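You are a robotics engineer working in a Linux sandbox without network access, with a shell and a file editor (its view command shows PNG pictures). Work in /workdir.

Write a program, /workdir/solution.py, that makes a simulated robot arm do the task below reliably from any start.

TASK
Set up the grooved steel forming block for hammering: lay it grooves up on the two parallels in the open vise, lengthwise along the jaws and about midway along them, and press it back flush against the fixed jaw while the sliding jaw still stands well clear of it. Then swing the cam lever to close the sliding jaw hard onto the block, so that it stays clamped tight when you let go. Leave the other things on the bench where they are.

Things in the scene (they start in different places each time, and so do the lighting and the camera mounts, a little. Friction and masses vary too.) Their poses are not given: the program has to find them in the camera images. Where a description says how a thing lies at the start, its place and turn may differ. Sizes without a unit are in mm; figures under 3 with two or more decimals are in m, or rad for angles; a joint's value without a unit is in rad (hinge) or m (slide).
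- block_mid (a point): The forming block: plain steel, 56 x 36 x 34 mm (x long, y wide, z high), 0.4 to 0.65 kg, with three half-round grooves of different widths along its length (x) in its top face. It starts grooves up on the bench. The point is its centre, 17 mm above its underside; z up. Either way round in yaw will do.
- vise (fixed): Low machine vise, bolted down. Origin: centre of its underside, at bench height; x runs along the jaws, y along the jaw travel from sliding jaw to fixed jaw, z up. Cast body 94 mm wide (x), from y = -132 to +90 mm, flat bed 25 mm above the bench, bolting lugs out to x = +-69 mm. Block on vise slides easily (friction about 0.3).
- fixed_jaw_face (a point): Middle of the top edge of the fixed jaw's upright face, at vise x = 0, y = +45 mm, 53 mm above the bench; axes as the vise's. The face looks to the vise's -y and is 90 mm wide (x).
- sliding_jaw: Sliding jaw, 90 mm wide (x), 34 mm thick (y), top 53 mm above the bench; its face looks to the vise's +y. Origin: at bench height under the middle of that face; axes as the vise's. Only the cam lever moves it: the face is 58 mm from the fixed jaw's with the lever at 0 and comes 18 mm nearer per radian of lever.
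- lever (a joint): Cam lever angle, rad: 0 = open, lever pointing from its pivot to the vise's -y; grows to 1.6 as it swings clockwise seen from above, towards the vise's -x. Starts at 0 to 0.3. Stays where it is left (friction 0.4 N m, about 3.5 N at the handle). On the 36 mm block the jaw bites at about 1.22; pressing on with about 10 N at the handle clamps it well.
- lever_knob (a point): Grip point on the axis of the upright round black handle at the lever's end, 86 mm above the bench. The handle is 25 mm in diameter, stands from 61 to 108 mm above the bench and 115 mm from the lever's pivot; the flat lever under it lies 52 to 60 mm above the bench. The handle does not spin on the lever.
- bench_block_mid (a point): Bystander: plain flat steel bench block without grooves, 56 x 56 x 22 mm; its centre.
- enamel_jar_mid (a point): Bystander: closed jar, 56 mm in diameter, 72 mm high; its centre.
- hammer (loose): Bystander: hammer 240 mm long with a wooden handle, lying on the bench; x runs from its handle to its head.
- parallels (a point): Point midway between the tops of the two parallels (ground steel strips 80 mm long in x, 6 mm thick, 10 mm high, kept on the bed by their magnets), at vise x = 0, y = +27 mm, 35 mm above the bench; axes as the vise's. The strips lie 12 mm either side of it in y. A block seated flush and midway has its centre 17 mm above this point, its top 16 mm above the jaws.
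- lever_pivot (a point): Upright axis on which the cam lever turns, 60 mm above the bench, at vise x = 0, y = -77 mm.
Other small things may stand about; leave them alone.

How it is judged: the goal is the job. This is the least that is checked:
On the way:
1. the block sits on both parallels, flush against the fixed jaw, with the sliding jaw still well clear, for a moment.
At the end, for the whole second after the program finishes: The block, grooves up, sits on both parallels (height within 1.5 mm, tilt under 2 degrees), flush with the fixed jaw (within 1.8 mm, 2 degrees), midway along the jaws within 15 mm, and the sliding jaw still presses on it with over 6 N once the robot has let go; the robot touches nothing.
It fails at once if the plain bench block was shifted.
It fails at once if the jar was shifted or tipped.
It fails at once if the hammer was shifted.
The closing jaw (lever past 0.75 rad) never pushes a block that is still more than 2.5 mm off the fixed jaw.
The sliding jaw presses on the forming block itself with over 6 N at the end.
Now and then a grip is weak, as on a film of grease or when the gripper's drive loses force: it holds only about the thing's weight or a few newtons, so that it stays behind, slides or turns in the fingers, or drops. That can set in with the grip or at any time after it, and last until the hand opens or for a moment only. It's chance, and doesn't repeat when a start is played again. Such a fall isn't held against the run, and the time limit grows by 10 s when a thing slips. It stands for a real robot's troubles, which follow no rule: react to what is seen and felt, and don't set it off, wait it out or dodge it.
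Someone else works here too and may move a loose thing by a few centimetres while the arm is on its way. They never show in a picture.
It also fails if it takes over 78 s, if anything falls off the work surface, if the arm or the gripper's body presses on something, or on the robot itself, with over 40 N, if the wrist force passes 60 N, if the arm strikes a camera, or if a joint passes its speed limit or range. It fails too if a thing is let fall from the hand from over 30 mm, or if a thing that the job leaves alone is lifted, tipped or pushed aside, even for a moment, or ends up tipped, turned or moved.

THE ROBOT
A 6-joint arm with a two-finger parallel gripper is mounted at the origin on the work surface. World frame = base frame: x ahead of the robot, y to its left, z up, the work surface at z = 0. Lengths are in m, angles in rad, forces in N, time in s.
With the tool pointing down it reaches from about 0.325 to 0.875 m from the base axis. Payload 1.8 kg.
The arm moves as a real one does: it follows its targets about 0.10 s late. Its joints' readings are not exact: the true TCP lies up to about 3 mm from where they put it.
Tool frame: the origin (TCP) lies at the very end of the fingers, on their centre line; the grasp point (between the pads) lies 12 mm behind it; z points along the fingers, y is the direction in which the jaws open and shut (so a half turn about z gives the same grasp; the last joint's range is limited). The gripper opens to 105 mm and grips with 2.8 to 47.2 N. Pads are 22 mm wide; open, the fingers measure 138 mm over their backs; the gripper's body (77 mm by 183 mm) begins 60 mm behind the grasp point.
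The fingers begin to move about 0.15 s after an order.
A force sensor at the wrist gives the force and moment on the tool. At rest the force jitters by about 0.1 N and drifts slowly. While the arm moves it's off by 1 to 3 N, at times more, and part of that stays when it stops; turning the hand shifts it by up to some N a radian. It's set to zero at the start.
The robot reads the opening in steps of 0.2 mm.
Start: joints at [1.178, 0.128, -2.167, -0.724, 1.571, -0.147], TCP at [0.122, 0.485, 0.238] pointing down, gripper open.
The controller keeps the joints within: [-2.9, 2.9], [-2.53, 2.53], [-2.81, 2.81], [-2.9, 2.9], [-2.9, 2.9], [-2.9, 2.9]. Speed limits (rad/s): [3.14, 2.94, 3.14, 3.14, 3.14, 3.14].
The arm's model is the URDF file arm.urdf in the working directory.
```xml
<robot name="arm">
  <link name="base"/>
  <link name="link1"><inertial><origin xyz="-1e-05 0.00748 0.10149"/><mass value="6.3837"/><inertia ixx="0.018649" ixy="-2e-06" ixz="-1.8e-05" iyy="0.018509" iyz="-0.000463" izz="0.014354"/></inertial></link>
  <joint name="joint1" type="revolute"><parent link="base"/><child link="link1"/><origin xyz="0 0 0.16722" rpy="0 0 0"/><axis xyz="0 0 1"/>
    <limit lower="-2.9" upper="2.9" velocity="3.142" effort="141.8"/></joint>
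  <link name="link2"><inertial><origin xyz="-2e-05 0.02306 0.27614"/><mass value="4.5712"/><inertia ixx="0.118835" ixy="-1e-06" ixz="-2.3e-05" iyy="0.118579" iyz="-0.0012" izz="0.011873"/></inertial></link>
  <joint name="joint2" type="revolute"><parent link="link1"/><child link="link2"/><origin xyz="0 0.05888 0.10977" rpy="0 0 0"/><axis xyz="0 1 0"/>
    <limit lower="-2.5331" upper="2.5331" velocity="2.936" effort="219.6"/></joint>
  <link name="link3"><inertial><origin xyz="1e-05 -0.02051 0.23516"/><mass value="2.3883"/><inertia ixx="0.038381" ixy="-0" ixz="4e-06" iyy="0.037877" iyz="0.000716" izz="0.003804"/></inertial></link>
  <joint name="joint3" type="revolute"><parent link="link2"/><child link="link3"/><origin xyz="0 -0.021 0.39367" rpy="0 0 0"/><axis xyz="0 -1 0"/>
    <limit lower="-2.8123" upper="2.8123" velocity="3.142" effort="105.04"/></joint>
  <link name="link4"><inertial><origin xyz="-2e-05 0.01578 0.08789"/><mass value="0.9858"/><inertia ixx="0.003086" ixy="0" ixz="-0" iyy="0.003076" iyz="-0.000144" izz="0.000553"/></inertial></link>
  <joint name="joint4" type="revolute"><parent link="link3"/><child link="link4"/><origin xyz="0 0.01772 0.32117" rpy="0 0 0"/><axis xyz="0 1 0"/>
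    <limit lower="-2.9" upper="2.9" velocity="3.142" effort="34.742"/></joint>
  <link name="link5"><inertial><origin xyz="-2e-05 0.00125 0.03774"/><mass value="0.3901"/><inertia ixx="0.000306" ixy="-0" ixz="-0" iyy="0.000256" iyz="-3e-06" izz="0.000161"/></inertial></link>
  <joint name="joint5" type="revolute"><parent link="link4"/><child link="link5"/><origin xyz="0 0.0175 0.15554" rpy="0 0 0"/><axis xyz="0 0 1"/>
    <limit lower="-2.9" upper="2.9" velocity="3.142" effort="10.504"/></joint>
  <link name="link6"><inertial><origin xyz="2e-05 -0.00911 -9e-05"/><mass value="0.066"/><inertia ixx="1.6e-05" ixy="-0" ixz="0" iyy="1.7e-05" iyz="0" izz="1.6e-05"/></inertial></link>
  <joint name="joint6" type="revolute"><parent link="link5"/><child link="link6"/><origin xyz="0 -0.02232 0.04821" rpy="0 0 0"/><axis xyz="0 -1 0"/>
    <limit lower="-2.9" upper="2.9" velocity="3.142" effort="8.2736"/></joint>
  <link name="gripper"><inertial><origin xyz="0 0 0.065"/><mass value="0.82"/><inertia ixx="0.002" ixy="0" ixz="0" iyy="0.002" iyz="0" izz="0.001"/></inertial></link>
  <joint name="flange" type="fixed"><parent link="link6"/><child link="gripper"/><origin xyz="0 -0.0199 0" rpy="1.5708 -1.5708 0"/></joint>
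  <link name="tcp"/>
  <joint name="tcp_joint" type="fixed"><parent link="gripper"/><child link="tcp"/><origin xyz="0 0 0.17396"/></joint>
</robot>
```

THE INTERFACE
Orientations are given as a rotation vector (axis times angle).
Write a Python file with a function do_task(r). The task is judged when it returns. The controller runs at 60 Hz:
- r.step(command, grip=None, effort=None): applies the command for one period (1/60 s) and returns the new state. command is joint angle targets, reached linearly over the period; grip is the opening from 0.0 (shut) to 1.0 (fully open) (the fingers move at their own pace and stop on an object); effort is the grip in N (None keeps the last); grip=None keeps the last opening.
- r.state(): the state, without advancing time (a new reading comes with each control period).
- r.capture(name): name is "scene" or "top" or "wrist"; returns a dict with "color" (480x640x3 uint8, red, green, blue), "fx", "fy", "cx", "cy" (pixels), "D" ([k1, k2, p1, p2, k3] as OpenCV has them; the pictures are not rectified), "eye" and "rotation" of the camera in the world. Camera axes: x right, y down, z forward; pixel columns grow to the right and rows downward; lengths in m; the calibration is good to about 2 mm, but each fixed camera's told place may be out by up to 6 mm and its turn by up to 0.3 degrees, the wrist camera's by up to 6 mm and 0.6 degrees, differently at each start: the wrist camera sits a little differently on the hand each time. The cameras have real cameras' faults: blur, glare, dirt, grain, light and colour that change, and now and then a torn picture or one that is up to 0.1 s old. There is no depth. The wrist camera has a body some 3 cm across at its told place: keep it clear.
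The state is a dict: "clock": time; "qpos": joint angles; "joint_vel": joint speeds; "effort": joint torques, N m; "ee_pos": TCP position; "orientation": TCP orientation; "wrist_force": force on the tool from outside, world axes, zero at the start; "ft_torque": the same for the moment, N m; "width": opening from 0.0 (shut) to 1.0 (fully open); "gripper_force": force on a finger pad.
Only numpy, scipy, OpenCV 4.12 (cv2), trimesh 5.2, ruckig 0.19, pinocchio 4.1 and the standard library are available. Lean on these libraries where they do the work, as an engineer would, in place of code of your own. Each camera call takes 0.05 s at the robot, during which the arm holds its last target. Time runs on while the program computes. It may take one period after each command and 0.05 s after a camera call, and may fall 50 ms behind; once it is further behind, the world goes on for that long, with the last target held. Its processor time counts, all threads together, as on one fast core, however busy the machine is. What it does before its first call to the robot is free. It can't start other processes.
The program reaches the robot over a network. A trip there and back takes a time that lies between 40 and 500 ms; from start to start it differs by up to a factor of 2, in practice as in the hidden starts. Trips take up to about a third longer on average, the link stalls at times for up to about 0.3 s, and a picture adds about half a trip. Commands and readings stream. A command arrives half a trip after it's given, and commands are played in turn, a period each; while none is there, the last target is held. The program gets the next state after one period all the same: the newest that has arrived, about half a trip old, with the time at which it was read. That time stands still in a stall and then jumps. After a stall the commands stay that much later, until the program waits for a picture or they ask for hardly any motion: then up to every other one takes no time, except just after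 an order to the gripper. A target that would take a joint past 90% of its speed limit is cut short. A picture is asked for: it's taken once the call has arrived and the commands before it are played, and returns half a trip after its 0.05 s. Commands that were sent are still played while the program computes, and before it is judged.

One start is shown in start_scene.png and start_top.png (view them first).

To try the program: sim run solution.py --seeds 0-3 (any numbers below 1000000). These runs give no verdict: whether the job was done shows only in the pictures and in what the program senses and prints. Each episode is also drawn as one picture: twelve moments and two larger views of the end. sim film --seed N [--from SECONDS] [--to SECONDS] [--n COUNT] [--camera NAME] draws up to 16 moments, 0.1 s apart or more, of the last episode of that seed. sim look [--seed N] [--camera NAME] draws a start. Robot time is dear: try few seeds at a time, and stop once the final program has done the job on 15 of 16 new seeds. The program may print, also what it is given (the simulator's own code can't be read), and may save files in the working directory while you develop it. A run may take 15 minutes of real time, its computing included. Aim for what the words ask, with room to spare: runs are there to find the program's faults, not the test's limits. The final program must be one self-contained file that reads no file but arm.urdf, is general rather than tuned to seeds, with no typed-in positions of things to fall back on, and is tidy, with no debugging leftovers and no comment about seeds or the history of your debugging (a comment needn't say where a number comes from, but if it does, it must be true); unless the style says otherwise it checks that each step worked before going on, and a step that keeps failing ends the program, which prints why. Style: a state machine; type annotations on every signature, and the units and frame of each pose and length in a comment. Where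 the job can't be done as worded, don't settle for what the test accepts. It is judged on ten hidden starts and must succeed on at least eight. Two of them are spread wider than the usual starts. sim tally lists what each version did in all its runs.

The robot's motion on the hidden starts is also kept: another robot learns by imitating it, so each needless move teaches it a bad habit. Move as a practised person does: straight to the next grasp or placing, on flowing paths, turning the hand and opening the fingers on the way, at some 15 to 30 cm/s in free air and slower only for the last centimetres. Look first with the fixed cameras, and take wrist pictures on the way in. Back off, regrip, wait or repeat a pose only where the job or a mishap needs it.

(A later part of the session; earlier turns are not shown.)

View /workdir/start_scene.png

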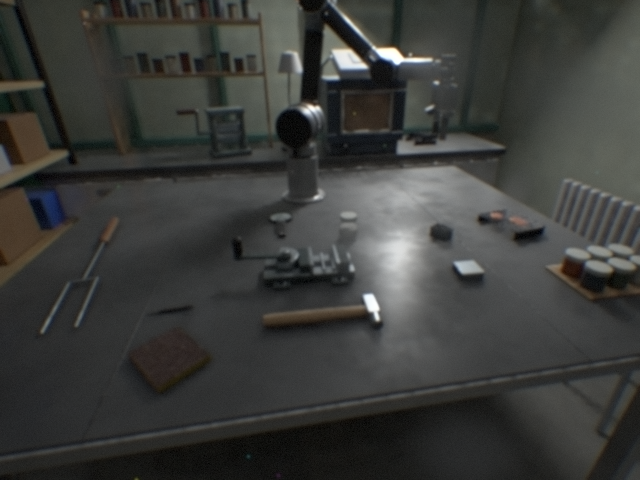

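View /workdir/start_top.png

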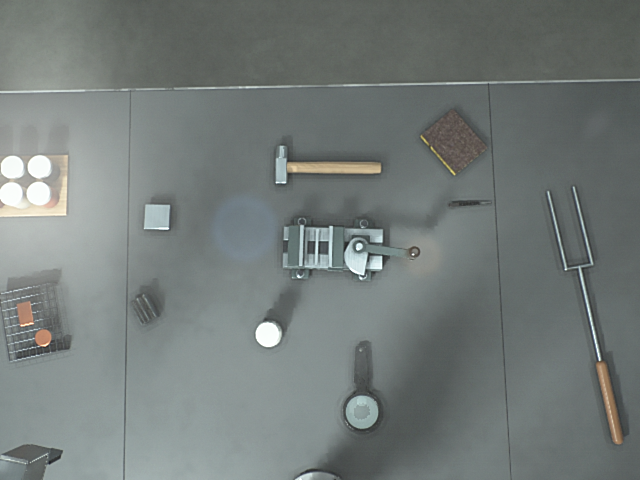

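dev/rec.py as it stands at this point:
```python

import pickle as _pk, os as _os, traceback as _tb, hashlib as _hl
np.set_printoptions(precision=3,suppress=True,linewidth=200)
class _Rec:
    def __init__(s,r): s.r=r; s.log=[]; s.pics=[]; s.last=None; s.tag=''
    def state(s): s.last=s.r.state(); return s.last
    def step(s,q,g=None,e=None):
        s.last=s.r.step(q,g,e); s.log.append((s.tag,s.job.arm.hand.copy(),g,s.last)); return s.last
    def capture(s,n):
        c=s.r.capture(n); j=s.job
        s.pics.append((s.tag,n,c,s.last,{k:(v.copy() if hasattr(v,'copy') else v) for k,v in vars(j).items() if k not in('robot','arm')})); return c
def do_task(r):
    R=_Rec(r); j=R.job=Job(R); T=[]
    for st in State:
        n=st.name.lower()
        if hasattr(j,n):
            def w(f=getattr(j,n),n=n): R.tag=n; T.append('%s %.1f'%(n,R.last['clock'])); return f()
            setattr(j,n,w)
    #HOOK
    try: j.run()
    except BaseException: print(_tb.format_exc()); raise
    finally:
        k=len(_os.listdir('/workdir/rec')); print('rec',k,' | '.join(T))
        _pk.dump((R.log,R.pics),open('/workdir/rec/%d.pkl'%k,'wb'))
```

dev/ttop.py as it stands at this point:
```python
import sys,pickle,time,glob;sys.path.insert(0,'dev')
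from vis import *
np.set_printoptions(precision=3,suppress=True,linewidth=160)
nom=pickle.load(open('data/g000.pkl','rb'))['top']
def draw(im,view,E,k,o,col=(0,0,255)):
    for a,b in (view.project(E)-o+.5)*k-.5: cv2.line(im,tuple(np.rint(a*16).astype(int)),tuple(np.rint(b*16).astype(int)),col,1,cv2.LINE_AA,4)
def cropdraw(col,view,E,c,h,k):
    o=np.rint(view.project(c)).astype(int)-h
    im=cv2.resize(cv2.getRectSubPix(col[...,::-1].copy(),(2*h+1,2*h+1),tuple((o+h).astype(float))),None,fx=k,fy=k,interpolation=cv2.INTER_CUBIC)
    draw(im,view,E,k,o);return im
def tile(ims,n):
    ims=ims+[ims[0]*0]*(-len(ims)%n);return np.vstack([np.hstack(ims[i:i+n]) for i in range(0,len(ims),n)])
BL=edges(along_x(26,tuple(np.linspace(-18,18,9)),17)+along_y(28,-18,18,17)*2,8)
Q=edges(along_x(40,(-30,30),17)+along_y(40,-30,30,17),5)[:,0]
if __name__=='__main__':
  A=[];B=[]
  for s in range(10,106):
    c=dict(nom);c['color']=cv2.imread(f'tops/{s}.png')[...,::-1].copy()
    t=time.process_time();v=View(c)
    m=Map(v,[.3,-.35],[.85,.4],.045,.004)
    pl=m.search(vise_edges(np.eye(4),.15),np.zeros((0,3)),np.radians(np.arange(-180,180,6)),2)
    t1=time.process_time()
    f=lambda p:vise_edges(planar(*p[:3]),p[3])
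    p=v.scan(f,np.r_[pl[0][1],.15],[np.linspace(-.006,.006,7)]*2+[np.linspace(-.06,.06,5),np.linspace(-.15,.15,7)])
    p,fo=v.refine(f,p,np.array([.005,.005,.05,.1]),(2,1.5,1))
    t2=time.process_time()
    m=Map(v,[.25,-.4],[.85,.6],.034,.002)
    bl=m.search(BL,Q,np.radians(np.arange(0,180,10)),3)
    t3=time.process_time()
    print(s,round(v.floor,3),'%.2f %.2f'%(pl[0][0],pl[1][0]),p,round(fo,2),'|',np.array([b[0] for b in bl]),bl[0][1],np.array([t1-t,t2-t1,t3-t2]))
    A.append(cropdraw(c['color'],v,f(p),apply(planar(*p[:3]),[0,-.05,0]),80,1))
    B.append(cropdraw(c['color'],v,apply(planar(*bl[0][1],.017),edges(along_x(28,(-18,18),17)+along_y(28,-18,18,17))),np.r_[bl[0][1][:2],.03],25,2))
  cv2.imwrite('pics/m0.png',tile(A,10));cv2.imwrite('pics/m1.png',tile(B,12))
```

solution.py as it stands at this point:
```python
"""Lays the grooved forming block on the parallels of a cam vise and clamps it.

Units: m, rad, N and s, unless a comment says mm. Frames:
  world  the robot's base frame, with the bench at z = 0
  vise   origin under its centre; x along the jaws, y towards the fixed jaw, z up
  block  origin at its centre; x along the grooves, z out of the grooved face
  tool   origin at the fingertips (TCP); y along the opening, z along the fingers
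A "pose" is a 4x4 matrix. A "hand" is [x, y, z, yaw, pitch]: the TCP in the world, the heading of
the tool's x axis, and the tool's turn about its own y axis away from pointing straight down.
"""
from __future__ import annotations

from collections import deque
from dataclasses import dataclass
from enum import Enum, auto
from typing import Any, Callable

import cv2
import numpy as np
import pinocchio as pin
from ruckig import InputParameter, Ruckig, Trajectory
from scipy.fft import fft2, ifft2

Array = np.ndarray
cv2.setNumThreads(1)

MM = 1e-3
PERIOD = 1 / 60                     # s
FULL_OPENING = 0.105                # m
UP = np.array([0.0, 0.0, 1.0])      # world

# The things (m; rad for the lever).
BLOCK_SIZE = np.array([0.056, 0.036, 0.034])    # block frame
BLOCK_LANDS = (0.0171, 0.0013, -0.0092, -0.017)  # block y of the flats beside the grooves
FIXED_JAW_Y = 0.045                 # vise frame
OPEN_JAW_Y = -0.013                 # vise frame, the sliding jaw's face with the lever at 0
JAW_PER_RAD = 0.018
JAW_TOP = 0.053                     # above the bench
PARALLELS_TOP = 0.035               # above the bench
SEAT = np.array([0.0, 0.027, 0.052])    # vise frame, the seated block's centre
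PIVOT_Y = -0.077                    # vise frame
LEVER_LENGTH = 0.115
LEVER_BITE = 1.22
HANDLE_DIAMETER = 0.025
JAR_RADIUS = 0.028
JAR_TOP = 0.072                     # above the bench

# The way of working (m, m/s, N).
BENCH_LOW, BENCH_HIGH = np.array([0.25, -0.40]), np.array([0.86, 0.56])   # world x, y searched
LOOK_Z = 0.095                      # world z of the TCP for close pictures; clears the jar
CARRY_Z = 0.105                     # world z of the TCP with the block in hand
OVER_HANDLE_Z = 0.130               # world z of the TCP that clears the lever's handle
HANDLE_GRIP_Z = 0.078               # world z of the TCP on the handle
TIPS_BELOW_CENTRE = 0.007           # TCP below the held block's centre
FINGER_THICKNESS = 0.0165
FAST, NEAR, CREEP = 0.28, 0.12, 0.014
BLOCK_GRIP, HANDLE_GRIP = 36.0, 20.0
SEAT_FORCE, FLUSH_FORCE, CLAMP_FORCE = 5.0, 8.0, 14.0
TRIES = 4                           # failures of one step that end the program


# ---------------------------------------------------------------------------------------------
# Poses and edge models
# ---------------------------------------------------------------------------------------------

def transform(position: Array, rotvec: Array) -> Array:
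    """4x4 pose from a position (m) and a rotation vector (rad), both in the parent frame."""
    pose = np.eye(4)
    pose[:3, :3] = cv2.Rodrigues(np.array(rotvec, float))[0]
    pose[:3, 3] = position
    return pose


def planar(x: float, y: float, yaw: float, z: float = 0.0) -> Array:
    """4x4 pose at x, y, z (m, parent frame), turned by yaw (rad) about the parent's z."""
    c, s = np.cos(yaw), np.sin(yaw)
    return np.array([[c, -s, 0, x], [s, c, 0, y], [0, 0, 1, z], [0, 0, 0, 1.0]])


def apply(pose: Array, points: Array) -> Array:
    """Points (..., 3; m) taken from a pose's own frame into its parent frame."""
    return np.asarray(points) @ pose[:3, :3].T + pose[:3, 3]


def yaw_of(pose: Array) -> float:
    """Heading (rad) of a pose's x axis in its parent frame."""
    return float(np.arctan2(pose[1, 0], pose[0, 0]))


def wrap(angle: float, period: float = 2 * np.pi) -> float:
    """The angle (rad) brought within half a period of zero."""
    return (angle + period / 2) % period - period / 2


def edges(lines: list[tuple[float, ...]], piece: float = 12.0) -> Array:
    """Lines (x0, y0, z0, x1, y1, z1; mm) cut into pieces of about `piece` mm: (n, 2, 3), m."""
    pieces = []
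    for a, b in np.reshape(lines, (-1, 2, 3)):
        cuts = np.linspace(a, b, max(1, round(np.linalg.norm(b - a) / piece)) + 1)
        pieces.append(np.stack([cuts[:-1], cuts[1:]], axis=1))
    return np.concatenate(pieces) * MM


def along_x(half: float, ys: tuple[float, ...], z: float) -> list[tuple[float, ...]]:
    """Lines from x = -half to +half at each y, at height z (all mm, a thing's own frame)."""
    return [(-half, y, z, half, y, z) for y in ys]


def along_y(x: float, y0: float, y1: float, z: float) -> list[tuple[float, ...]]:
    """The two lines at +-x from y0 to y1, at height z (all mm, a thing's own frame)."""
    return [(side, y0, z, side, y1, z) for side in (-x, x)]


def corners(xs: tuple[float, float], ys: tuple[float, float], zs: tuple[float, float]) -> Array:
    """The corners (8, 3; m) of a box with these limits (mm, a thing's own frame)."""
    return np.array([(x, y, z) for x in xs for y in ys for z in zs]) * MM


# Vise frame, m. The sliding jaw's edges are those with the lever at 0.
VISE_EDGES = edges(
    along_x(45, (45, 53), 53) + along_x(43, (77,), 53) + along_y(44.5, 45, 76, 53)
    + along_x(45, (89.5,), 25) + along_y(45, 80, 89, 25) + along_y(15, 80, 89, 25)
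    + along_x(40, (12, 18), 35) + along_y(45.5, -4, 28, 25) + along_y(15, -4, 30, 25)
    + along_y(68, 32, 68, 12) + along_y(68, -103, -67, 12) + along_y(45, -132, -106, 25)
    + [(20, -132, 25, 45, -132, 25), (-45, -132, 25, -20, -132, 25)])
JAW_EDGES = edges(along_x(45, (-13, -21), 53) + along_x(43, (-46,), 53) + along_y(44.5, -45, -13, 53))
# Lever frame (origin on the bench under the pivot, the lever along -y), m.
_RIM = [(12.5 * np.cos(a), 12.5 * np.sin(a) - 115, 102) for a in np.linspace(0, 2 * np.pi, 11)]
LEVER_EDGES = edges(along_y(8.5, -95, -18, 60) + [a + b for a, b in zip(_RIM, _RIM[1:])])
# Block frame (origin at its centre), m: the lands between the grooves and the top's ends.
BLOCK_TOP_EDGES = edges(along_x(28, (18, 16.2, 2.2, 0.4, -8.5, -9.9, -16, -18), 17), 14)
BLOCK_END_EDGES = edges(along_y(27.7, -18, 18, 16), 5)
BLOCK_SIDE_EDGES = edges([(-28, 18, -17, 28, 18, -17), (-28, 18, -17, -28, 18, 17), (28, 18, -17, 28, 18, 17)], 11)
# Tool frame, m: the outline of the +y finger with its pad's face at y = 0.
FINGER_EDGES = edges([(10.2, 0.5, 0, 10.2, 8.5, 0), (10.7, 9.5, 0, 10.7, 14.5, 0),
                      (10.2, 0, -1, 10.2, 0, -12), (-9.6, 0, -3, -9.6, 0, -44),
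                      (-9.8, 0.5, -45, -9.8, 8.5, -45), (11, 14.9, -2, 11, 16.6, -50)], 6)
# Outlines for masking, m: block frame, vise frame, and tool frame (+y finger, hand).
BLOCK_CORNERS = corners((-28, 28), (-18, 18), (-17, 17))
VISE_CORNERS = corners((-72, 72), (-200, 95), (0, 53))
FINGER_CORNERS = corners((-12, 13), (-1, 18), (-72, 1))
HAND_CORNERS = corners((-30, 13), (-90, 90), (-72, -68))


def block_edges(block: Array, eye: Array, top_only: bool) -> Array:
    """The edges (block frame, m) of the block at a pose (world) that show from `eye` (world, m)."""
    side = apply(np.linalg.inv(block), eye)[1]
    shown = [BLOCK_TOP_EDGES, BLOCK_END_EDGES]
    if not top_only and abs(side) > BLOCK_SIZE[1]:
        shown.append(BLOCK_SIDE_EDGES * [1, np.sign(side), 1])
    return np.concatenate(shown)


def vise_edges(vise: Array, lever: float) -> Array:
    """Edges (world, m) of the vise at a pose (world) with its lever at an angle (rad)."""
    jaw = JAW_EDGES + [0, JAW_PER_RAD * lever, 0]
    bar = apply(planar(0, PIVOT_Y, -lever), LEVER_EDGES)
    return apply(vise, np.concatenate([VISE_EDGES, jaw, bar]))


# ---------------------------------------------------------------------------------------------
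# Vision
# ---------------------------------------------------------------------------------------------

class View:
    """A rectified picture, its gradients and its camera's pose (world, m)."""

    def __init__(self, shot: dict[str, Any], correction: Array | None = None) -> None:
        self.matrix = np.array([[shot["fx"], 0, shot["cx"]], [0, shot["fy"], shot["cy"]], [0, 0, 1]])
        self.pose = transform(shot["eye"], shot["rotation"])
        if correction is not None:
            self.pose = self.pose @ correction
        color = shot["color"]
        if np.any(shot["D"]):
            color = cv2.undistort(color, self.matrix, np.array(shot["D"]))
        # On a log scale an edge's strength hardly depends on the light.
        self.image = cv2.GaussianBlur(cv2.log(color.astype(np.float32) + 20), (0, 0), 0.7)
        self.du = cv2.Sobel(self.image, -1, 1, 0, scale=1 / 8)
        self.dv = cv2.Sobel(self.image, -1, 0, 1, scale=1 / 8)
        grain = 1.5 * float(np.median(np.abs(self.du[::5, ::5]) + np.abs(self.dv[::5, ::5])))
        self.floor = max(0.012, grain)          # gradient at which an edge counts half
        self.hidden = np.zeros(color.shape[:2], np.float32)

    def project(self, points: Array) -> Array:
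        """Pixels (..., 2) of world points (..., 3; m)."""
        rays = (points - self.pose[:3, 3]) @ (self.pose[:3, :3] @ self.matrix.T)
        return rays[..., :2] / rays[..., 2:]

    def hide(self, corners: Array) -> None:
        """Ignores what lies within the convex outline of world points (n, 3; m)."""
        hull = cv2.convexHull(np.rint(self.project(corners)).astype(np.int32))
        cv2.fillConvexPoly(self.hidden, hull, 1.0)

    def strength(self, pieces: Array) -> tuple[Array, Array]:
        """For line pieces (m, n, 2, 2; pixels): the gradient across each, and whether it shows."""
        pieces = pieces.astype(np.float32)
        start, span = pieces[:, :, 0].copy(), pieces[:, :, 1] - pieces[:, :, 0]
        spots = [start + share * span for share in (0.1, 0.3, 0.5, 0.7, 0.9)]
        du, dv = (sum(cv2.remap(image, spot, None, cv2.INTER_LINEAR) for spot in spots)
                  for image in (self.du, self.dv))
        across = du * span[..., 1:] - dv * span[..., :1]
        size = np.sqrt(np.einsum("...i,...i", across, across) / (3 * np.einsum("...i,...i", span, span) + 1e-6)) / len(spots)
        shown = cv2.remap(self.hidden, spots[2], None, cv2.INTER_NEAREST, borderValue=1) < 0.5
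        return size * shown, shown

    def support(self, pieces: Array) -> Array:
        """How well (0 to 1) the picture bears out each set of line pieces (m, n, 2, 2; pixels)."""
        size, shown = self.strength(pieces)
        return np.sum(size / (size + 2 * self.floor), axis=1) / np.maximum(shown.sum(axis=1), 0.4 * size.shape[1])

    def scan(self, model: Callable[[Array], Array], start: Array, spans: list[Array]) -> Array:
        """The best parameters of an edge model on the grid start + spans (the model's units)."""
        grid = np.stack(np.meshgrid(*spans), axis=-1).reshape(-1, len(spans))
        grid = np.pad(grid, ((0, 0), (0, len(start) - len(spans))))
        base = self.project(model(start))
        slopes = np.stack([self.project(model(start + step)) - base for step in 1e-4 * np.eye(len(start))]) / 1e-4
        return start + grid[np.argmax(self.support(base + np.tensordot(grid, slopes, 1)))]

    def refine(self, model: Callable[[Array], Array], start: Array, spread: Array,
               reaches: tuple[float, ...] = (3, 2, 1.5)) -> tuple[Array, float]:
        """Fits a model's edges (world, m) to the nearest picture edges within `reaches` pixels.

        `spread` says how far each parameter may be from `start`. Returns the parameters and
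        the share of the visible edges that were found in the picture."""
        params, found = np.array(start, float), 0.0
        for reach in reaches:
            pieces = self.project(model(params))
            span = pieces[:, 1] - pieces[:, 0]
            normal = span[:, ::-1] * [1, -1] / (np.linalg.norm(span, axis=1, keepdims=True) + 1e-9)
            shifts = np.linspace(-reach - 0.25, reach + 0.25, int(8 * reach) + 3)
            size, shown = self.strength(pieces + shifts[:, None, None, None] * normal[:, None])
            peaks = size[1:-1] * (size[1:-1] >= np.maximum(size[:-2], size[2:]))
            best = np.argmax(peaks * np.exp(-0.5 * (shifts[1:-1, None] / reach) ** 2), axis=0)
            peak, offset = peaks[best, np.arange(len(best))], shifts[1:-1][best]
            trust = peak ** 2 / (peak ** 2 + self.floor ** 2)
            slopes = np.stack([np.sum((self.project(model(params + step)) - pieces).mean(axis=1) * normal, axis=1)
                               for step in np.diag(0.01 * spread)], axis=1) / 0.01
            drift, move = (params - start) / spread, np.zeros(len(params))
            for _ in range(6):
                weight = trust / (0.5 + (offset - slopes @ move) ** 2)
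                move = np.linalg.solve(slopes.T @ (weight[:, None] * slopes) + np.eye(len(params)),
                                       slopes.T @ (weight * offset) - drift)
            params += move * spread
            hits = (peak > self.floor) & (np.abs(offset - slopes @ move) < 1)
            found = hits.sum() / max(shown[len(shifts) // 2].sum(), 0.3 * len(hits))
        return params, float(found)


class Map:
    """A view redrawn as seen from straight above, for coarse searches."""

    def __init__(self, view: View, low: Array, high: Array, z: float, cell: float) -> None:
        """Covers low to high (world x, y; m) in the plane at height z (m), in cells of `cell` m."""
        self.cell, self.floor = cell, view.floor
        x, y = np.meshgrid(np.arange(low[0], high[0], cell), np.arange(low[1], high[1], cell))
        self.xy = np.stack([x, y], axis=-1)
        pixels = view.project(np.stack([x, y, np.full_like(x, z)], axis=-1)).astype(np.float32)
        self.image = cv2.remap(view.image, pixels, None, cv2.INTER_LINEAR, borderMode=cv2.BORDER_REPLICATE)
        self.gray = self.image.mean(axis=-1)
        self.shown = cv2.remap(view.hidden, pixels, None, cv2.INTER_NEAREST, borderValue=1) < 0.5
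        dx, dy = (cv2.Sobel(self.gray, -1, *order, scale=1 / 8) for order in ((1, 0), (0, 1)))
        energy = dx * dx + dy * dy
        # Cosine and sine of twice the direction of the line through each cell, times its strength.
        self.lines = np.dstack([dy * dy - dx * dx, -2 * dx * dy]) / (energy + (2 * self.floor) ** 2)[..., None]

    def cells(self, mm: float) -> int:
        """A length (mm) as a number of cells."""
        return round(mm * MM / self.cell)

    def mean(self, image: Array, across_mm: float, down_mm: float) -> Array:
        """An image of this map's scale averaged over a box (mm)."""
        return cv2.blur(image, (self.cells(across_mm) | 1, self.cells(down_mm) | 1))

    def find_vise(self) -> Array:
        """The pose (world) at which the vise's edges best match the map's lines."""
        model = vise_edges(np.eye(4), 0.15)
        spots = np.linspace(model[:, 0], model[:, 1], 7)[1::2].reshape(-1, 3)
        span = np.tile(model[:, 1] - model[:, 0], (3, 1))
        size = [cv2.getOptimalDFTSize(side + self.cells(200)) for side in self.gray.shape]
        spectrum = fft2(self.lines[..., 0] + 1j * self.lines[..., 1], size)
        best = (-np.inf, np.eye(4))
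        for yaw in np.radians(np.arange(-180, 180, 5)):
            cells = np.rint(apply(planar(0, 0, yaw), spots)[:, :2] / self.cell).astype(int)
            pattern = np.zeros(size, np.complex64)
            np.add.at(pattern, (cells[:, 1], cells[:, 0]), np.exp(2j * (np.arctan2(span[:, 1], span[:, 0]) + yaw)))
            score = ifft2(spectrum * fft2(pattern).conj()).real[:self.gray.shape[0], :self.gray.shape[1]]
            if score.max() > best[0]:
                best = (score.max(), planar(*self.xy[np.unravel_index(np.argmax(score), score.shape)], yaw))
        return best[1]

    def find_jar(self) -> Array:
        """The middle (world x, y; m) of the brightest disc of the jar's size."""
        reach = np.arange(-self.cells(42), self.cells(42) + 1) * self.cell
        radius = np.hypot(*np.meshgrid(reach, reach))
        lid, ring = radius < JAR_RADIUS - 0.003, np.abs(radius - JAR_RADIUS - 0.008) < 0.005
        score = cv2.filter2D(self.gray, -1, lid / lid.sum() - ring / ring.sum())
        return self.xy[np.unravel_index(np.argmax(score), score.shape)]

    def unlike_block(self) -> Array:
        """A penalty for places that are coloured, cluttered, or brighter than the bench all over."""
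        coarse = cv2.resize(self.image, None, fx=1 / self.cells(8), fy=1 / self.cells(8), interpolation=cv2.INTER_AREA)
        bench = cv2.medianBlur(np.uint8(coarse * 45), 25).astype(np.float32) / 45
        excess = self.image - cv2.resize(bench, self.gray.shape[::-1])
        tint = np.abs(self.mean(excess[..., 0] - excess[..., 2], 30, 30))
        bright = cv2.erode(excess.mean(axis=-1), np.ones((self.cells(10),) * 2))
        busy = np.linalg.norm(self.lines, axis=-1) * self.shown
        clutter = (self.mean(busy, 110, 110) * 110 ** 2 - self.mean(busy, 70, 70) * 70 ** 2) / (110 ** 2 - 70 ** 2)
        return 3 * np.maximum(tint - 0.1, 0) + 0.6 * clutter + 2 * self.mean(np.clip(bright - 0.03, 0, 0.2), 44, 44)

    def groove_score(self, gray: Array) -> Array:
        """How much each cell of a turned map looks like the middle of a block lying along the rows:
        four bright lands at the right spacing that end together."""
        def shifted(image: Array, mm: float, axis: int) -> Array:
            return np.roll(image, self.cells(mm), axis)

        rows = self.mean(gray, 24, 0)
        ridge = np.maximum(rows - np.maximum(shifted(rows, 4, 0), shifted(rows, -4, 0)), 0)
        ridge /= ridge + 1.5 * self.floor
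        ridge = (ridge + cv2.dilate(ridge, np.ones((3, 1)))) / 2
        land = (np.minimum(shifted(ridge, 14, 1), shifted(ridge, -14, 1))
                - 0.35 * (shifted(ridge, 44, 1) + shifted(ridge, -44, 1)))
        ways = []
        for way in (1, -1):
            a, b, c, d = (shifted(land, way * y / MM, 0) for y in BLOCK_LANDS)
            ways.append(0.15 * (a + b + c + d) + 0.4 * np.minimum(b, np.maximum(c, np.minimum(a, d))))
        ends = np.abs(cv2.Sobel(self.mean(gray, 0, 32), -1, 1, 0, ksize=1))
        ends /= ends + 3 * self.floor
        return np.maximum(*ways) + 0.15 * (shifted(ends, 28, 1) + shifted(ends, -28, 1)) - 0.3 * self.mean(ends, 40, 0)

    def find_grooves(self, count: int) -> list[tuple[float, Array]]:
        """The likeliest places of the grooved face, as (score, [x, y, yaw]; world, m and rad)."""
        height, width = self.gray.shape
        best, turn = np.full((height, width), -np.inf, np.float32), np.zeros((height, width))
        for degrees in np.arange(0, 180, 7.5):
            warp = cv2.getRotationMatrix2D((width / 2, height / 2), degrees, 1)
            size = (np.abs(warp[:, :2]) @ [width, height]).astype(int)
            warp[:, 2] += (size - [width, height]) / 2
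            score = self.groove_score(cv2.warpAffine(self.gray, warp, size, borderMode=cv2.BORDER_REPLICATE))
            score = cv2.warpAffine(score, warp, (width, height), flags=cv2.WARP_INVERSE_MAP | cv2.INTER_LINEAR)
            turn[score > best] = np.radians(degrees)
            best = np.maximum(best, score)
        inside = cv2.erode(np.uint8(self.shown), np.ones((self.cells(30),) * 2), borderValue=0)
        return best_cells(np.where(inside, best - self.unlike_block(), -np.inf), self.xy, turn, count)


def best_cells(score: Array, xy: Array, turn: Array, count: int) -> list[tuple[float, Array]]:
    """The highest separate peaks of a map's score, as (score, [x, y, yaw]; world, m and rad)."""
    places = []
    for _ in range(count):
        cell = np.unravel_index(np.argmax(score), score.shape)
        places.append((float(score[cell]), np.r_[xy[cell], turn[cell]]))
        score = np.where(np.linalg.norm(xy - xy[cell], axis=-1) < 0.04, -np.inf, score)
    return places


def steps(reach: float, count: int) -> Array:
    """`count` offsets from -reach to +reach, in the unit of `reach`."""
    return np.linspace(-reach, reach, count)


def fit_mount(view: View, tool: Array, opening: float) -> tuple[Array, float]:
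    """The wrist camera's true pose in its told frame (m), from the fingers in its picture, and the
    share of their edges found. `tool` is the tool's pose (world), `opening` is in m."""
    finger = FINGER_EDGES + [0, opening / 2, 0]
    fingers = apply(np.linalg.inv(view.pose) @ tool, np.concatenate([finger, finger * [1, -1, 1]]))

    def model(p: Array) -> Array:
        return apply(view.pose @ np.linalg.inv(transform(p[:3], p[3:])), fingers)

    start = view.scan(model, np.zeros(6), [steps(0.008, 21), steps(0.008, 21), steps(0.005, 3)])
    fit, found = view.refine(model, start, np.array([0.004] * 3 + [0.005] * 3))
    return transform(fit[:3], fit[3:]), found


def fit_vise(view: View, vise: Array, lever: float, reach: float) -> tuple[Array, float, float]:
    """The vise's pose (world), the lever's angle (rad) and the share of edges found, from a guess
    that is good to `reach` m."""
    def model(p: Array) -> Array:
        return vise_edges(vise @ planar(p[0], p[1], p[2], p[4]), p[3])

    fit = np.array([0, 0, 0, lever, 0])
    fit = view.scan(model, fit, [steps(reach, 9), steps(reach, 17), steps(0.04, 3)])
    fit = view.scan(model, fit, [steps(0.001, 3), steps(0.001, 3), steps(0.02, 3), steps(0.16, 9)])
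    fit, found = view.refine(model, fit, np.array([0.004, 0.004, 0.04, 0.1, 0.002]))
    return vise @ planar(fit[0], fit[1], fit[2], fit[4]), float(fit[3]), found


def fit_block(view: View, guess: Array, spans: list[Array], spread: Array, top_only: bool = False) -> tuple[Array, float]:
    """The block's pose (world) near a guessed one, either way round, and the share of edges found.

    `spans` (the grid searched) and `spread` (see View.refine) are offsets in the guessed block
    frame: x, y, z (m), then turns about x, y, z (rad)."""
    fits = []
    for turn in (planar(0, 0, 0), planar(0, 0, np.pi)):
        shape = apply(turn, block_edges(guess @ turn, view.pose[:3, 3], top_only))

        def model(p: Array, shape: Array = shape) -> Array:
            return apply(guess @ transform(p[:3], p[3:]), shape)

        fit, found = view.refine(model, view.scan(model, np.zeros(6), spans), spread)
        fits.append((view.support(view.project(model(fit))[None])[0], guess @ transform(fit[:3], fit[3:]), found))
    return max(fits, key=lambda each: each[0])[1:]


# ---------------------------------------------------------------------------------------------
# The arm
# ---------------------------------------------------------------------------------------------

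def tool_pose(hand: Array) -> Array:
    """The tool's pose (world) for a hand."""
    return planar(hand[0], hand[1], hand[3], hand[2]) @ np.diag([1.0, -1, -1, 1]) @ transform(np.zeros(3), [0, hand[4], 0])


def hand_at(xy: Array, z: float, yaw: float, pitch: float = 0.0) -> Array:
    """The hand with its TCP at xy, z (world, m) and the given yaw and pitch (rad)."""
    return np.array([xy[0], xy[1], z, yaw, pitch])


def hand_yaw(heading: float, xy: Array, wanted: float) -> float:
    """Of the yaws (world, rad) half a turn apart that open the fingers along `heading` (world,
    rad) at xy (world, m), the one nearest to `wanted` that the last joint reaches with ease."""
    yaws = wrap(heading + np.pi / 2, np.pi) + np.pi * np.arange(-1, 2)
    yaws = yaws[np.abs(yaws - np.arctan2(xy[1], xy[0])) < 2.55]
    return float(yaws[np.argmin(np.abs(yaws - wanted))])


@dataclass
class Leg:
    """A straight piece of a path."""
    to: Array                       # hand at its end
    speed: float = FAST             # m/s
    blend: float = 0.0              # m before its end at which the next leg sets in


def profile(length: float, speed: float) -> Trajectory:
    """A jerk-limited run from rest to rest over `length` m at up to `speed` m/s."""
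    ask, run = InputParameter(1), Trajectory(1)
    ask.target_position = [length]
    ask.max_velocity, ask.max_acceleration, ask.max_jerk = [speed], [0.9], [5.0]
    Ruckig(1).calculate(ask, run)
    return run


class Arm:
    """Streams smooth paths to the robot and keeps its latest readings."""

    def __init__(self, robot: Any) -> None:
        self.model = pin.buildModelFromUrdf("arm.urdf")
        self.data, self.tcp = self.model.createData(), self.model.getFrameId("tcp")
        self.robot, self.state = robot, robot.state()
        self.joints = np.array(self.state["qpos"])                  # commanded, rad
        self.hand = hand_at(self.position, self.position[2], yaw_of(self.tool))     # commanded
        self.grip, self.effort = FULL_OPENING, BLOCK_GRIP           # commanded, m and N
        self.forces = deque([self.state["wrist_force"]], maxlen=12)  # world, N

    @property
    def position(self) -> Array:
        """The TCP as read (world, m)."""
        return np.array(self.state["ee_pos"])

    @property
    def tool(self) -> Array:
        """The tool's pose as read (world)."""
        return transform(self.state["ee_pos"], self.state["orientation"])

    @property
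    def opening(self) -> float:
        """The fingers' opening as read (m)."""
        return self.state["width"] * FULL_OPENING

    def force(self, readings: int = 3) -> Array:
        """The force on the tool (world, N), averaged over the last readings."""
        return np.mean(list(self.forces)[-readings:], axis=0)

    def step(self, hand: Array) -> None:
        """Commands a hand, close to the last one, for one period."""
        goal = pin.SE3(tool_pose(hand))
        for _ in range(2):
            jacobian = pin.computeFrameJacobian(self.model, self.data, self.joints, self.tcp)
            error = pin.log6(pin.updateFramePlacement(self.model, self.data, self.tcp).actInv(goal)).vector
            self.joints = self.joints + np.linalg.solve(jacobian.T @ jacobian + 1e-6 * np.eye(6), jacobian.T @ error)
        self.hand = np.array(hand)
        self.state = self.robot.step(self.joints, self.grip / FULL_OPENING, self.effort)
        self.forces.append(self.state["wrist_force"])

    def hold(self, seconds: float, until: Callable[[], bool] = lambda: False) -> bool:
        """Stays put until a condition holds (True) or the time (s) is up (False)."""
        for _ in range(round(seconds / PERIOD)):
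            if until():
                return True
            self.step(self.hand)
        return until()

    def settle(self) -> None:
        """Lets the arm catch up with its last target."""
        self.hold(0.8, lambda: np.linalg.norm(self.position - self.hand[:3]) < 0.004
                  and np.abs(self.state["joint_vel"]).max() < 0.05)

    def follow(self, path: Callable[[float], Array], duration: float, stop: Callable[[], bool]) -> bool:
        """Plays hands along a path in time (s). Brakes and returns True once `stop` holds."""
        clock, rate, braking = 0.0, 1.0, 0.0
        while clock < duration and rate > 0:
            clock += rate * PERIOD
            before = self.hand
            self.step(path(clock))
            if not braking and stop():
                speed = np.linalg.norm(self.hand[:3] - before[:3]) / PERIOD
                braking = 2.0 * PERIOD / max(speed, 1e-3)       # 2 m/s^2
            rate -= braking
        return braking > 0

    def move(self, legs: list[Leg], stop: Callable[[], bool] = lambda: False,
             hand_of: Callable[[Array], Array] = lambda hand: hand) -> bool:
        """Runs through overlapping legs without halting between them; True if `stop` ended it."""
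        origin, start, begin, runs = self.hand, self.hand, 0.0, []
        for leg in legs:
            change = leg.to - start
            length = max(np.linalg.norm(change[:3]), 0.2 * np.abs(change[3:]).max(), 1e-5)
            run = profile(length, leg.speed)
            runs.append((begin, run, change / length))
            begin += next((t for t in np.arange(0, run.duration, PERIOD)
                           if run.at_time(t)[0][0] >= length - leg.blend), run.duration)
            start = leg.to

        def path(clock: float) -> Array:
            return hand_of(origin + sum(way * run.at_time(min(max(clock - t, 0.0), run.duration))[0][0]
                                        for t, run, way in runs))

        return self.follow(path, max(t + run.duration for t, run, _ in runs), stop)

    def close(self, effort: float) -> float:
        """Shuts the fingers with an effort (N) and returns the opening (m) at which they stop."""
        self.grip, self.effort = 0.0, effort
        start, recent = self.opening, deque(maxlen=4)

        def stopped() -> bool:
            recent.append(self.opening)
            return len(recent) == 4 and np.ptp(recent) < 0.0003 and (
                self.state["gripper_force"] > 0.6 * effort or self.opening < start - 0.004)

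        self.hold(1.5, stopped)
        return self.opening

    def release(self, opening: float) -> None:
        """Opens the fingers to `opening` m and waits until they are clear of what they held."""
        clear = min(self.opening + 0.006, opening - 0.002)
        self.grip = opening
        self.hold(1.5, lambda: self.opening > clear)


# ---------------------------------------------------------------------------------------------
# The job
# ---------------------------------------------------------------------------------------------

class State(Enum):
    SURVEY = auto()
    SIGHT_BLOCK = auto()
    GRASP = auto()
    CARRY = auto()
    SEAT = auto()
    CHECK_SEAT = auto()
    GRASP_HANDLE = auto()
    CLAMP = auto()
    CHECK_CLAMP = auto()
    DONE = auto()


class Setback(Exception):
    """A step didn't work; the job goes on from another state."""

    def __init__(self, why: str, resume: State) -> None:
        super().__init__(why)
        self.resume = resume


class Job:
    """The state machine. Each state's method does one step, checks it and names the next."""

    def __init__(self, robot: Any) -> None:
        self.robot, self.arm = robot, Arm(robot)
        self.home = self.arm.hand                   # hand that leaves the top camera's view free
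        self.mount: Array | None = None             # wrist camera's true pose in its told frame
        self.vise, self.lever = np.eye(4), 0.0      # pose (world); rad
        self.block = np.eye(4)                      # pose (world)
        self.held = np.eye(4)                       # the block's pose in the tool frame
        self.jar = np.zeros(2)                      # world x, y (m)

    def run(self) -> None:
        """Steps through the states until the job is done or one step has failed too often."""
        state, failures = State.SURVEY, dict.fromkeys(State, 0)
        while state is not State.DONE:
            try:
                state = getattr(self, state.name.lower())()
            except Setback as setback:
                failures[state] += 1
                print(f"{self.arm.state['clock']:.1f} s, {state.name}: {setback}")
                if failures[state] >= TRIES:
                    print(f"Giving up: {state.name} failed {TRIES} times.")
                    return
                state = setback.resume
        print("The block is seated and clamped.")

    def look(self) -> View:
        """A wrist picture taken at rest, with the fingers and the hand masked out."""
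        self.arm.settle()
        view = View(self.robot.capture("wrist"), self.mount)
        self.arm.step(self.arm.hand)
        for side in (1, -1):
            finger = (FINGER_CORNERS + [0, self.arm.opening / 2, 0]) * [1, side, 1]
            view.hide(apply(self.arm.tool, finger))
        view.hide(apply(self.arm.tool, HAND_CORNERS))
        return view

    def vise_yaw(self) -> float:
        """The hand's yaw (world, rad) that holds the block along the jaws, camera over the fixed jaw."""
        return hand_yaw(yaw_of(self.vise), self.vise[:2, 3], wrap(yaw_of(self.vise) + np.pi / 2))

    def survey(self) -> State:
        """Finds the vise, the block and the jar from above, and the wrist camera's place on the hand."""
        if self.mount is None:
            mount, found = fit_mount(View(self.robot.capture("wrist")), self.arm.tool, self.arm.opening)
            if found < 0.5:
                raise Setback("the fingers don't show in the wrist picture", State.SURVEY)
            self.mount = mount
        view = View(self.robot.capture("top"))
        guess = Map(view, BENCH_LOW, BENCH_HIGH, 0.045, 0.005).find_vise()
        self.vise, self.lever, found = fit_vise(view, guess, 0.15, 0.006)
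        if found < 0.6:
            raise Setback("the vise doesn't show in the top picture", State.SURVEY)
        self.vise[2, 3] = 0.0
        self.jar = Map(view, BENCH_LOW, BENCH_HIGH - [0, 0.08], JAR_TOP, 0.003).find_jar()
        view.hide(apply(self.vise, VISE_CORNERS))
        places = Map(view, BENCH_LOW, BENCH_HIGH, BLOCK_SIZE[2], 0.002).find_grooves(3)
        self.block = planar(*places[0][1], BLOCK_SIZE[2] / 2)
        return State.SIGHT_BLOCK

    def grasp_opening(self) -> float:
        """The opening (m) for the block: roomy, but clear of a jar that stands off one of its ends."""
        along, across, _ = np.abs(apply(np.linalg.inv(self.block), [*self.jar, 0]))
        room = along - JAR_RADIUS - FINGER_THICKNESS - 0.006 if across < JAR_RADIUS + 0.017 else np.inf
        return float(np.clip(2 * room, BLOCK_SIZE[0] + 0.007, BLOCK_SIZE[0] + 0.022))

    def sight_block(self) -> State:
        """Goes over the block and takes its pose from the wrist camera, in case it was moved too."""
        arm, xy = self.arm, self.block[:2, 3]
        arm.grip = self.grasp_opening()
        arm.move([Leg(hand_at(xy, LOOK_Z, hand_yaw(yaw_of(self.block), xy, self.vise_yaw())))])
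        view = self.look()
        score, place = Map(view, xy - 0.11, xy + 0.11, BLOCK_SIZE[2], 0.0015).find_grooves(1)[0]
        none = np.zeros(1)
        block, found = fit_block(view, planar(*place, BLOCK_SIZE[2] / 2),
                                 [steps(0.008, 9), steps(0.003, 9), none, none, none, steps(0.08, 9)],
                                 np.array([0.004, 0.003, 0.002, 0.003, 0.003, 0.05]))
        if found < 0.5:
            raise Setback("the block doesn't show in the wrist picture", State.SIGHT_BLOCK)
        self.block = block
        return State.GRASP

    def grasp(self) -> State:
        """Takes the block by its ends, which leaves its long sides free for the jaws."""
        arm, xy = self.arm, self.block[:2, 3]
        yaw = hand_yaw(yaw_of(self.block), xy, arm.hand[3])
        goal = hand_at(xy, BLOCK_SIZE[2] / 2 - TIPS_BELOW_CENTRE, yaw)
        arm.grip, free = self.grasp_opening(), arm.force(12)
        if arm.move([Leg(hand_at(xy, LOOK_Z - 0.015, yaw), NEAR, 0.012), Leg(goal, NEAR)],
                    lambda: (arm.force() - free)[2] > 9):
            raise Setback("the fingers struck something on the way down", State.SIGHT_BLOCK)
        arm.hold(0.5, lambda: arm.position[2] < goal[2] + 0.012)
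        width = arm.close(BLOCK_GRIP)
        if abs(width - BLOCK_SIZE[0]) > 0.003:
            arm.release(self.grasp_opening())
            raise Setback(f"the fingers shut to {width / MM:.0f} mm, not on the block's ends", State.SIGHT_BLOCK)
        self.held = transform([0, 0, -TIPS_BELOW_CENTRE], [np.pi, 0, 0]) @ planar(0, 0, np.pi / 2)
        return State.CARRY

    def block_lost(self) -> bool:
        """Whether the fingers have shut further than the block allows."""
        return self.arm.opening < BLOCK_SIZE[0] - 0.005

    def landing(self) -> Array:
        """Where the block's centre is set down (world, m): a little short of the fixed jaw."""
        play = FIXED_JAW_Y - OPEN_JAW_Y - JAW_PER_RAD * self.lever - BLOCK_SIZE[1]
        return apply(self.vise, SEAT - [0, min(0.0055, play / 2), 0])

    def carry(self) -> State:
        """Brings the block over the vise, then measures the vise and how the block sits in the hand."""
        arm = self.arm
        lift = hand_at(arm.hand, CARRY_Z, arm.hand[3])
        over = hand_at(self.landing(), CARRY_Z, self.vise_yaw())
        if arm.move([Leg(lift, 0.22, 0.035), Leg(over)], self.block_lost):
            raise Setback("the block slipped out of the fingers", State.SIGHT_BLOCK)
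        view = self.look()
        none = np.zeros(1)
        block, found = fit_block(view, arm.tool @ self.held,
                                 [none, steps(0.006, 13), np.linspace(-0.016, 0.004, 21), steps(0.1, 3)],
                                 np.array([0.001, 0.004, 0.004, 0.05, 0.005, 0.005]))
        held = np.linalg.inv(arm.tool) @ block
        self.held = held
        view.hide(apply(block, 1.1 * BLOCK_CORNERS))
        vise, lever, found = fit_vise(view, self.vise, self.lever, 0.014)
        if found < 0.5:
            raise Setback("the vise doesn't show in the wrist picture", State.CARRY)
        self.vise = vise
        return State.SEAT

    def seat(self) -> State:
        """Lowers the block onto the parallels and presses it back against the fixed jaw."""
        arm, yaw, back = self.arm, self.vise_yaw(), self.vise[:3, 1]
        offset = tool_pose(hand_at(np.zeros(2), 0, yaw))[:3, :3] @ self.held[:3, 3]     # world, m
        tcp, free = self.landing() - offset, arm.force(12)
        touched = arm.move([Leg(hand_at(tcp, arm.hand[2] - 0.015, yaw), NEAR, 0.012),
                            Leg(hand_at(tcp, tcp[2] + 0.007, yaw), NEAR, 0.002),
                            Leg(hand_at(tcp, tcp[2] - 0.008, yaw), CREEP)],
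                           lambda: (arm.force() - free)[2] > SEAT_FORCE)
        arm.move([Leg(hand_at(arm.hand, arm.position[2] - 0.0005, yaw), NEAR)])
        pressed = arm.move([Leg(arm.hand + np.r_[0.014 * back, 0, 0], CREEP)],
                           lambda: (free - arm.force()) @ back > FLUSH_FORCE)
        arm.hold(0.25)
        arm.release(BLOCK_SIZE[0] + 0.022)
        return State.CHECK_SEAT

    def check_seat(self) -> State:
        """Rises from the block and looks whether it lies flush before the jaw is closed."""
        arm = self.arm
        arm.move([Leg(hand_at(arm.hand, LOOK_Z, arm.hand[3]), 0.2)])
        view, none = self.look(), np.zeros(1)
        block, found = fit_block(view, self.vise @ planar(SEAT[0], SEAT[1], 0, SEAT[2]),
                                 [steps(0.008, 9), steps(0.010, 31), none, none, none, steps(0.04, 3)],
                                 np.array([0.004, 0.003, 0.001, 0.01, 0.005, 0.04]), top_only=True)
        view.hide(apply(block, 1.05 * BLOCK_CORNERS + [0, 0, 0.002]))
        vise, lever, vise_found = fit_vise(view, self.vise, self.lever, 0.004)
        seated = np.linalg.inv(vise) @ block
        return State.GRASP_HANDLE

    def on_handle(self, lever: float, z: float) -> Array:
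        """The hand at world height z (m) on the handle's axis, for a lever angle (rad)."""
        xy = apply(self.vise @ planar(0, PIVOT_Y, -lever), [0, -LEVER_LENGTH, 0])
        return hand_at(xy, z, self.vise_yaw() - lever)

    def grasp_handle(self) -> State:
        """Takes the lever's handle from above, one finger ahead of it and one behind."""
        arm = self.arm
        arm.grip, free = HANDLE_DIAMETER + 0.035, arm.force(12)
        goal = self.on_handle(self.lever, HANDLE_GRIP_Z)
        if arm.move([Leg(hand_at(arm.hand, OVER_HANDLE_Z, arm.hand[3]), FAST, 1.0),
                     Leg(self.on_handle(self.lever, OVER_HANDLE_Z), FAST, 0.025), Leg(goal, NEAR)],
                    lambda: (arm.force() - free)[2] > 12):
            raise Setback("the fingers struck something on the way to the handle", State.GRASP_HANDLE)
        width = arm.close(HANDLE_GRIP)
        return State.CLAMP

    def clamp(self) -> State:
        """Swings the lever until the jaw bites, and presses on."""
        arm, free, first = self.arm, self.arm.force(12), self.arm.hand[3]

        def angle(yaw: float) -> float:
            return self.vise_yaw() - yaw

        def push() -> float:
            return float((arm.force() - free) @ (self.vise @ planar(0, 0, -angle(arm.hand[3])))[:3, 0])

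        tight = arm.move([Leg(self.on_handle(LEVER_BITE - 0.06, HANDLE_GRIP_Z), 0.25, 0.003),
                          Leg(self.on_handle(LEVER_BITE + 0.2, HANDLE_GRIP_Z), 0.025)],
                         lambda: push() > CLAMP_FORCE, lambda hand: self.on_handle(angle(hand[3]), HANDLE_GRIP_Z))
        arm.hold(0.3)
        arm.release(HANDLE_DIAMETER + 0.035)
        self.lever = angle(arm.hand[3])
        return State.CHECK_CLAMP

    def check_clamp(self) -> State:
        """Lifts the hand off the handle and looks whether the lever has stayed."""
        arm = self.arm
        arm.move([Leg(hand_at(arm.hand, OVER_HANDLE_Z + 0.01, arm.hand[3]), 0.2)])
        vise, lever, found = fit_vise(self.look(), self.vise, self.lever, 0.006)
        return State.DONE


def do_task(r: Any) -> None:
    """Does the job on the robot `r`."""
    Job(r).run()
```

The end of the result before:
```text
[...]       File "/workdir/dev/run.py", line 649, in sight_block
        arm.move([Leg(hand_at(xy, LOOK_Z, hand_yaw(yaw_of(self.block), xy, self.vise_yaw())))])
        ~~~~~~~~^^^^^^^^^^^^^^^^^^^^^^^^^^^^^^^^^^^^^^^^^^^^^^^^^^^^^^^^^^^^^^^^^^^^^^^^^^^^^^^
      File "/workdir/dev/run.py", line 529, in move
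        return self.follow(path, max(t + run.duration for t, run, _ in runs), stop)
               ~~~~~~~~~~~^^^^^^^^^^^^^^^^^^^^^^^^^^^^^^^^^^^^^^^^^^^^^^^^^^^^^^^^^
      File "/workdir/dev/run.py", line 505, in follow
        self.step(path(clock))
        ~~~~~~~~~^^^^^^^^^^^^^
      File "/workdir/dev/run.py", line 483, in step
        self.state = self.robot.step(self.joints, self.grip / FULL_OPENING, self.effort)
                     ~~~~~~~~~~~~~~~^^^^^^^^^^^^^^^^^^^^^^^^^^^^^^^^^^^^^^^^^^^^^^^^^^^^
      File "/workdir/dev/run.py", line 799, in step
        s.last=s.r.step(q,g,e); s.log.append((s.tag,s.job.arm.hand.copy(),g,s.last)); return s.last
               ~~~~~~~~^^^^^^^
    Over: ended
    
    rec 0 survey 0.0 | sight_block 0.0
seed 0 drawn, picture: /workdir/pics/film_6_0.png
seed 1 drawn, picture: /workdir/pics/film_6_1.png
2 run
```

```bash
cd /workdir; python3 - <<'E'
s=open('dev/src.py').read()
s=s.replace("""            error = pin.log6(pin.updateFramePlacement(self.model, self.data, self.tcp).actInv(goal)).vector
""","""            pin.framesForwardKinematics(self.model, self.data, self.joints)
            error = pin.log6(self.data.oMf[self.tcp].actInv(goal)).vector
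""")
open('dev/src.py','w').write(s)
s=open('dev/rec.py').read()
s=s.replace("if k not in('robot','arm')","if k not in('robot','arm') and not callable(v)").replace("except BaseException: print(_tb.format_exc()); raise","except Exception: print(_tb.format_exc()[-500:]); raise")
open('dev/rec.py','w').write(s)
E
rm rec/*; cat > dev/fake.py <<'E'
import sys,pickle;sys.path.insert(0,'dev')
from src import *
s0=pickle.load(open('data/g000.pkl','rb'))['s']
class R:
    Q=[]
    def state(s):return s0
    def step(s,q,g,e): s.Q.append(q);return s0
r=R();a=Arm(r);print(a.hand)
a.move([Leg(hand_at([.46,.42],.095,2.0))]);a.move([Leg(hand_at([.46,.42],.2,2.0),.2,.03),Leg(hand_at([.6,0],.2,1.))])
Q=np.array(r.Q);print(len(Q)/60,np.abs(np.diff(Q,axis=0)).max(0)*60,Q[0]-s0['qpos'])
pin.framesForwardKinematics(a.model,a.data,Q[-1]);print(a.data.oMf[a.tcp])
E
python3 dev/fake.py
```

```text
[0.1214382  0.48445003 0.23759201 1.32501541 0.        ]
4.5 [4.93947515e-01 4.62183622e-01 4.15270463e-01 5.61552639e-01
 2.88667366e-06 9.94777634e-01] [-4.51985813e-06 -1.70292774e-04 -2.02957881e-03 -4.00241532e-03
 -8.74170808e-06 -1.55067878e-05]
  R =
    0.540302     0.841471 -6.41023e-17
    0.841471    -0.540302 -4.84241e-17
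 4.63007e-17 -2.71863e-16           -1
  p =         0.6 1.66372e-16         0.2
```

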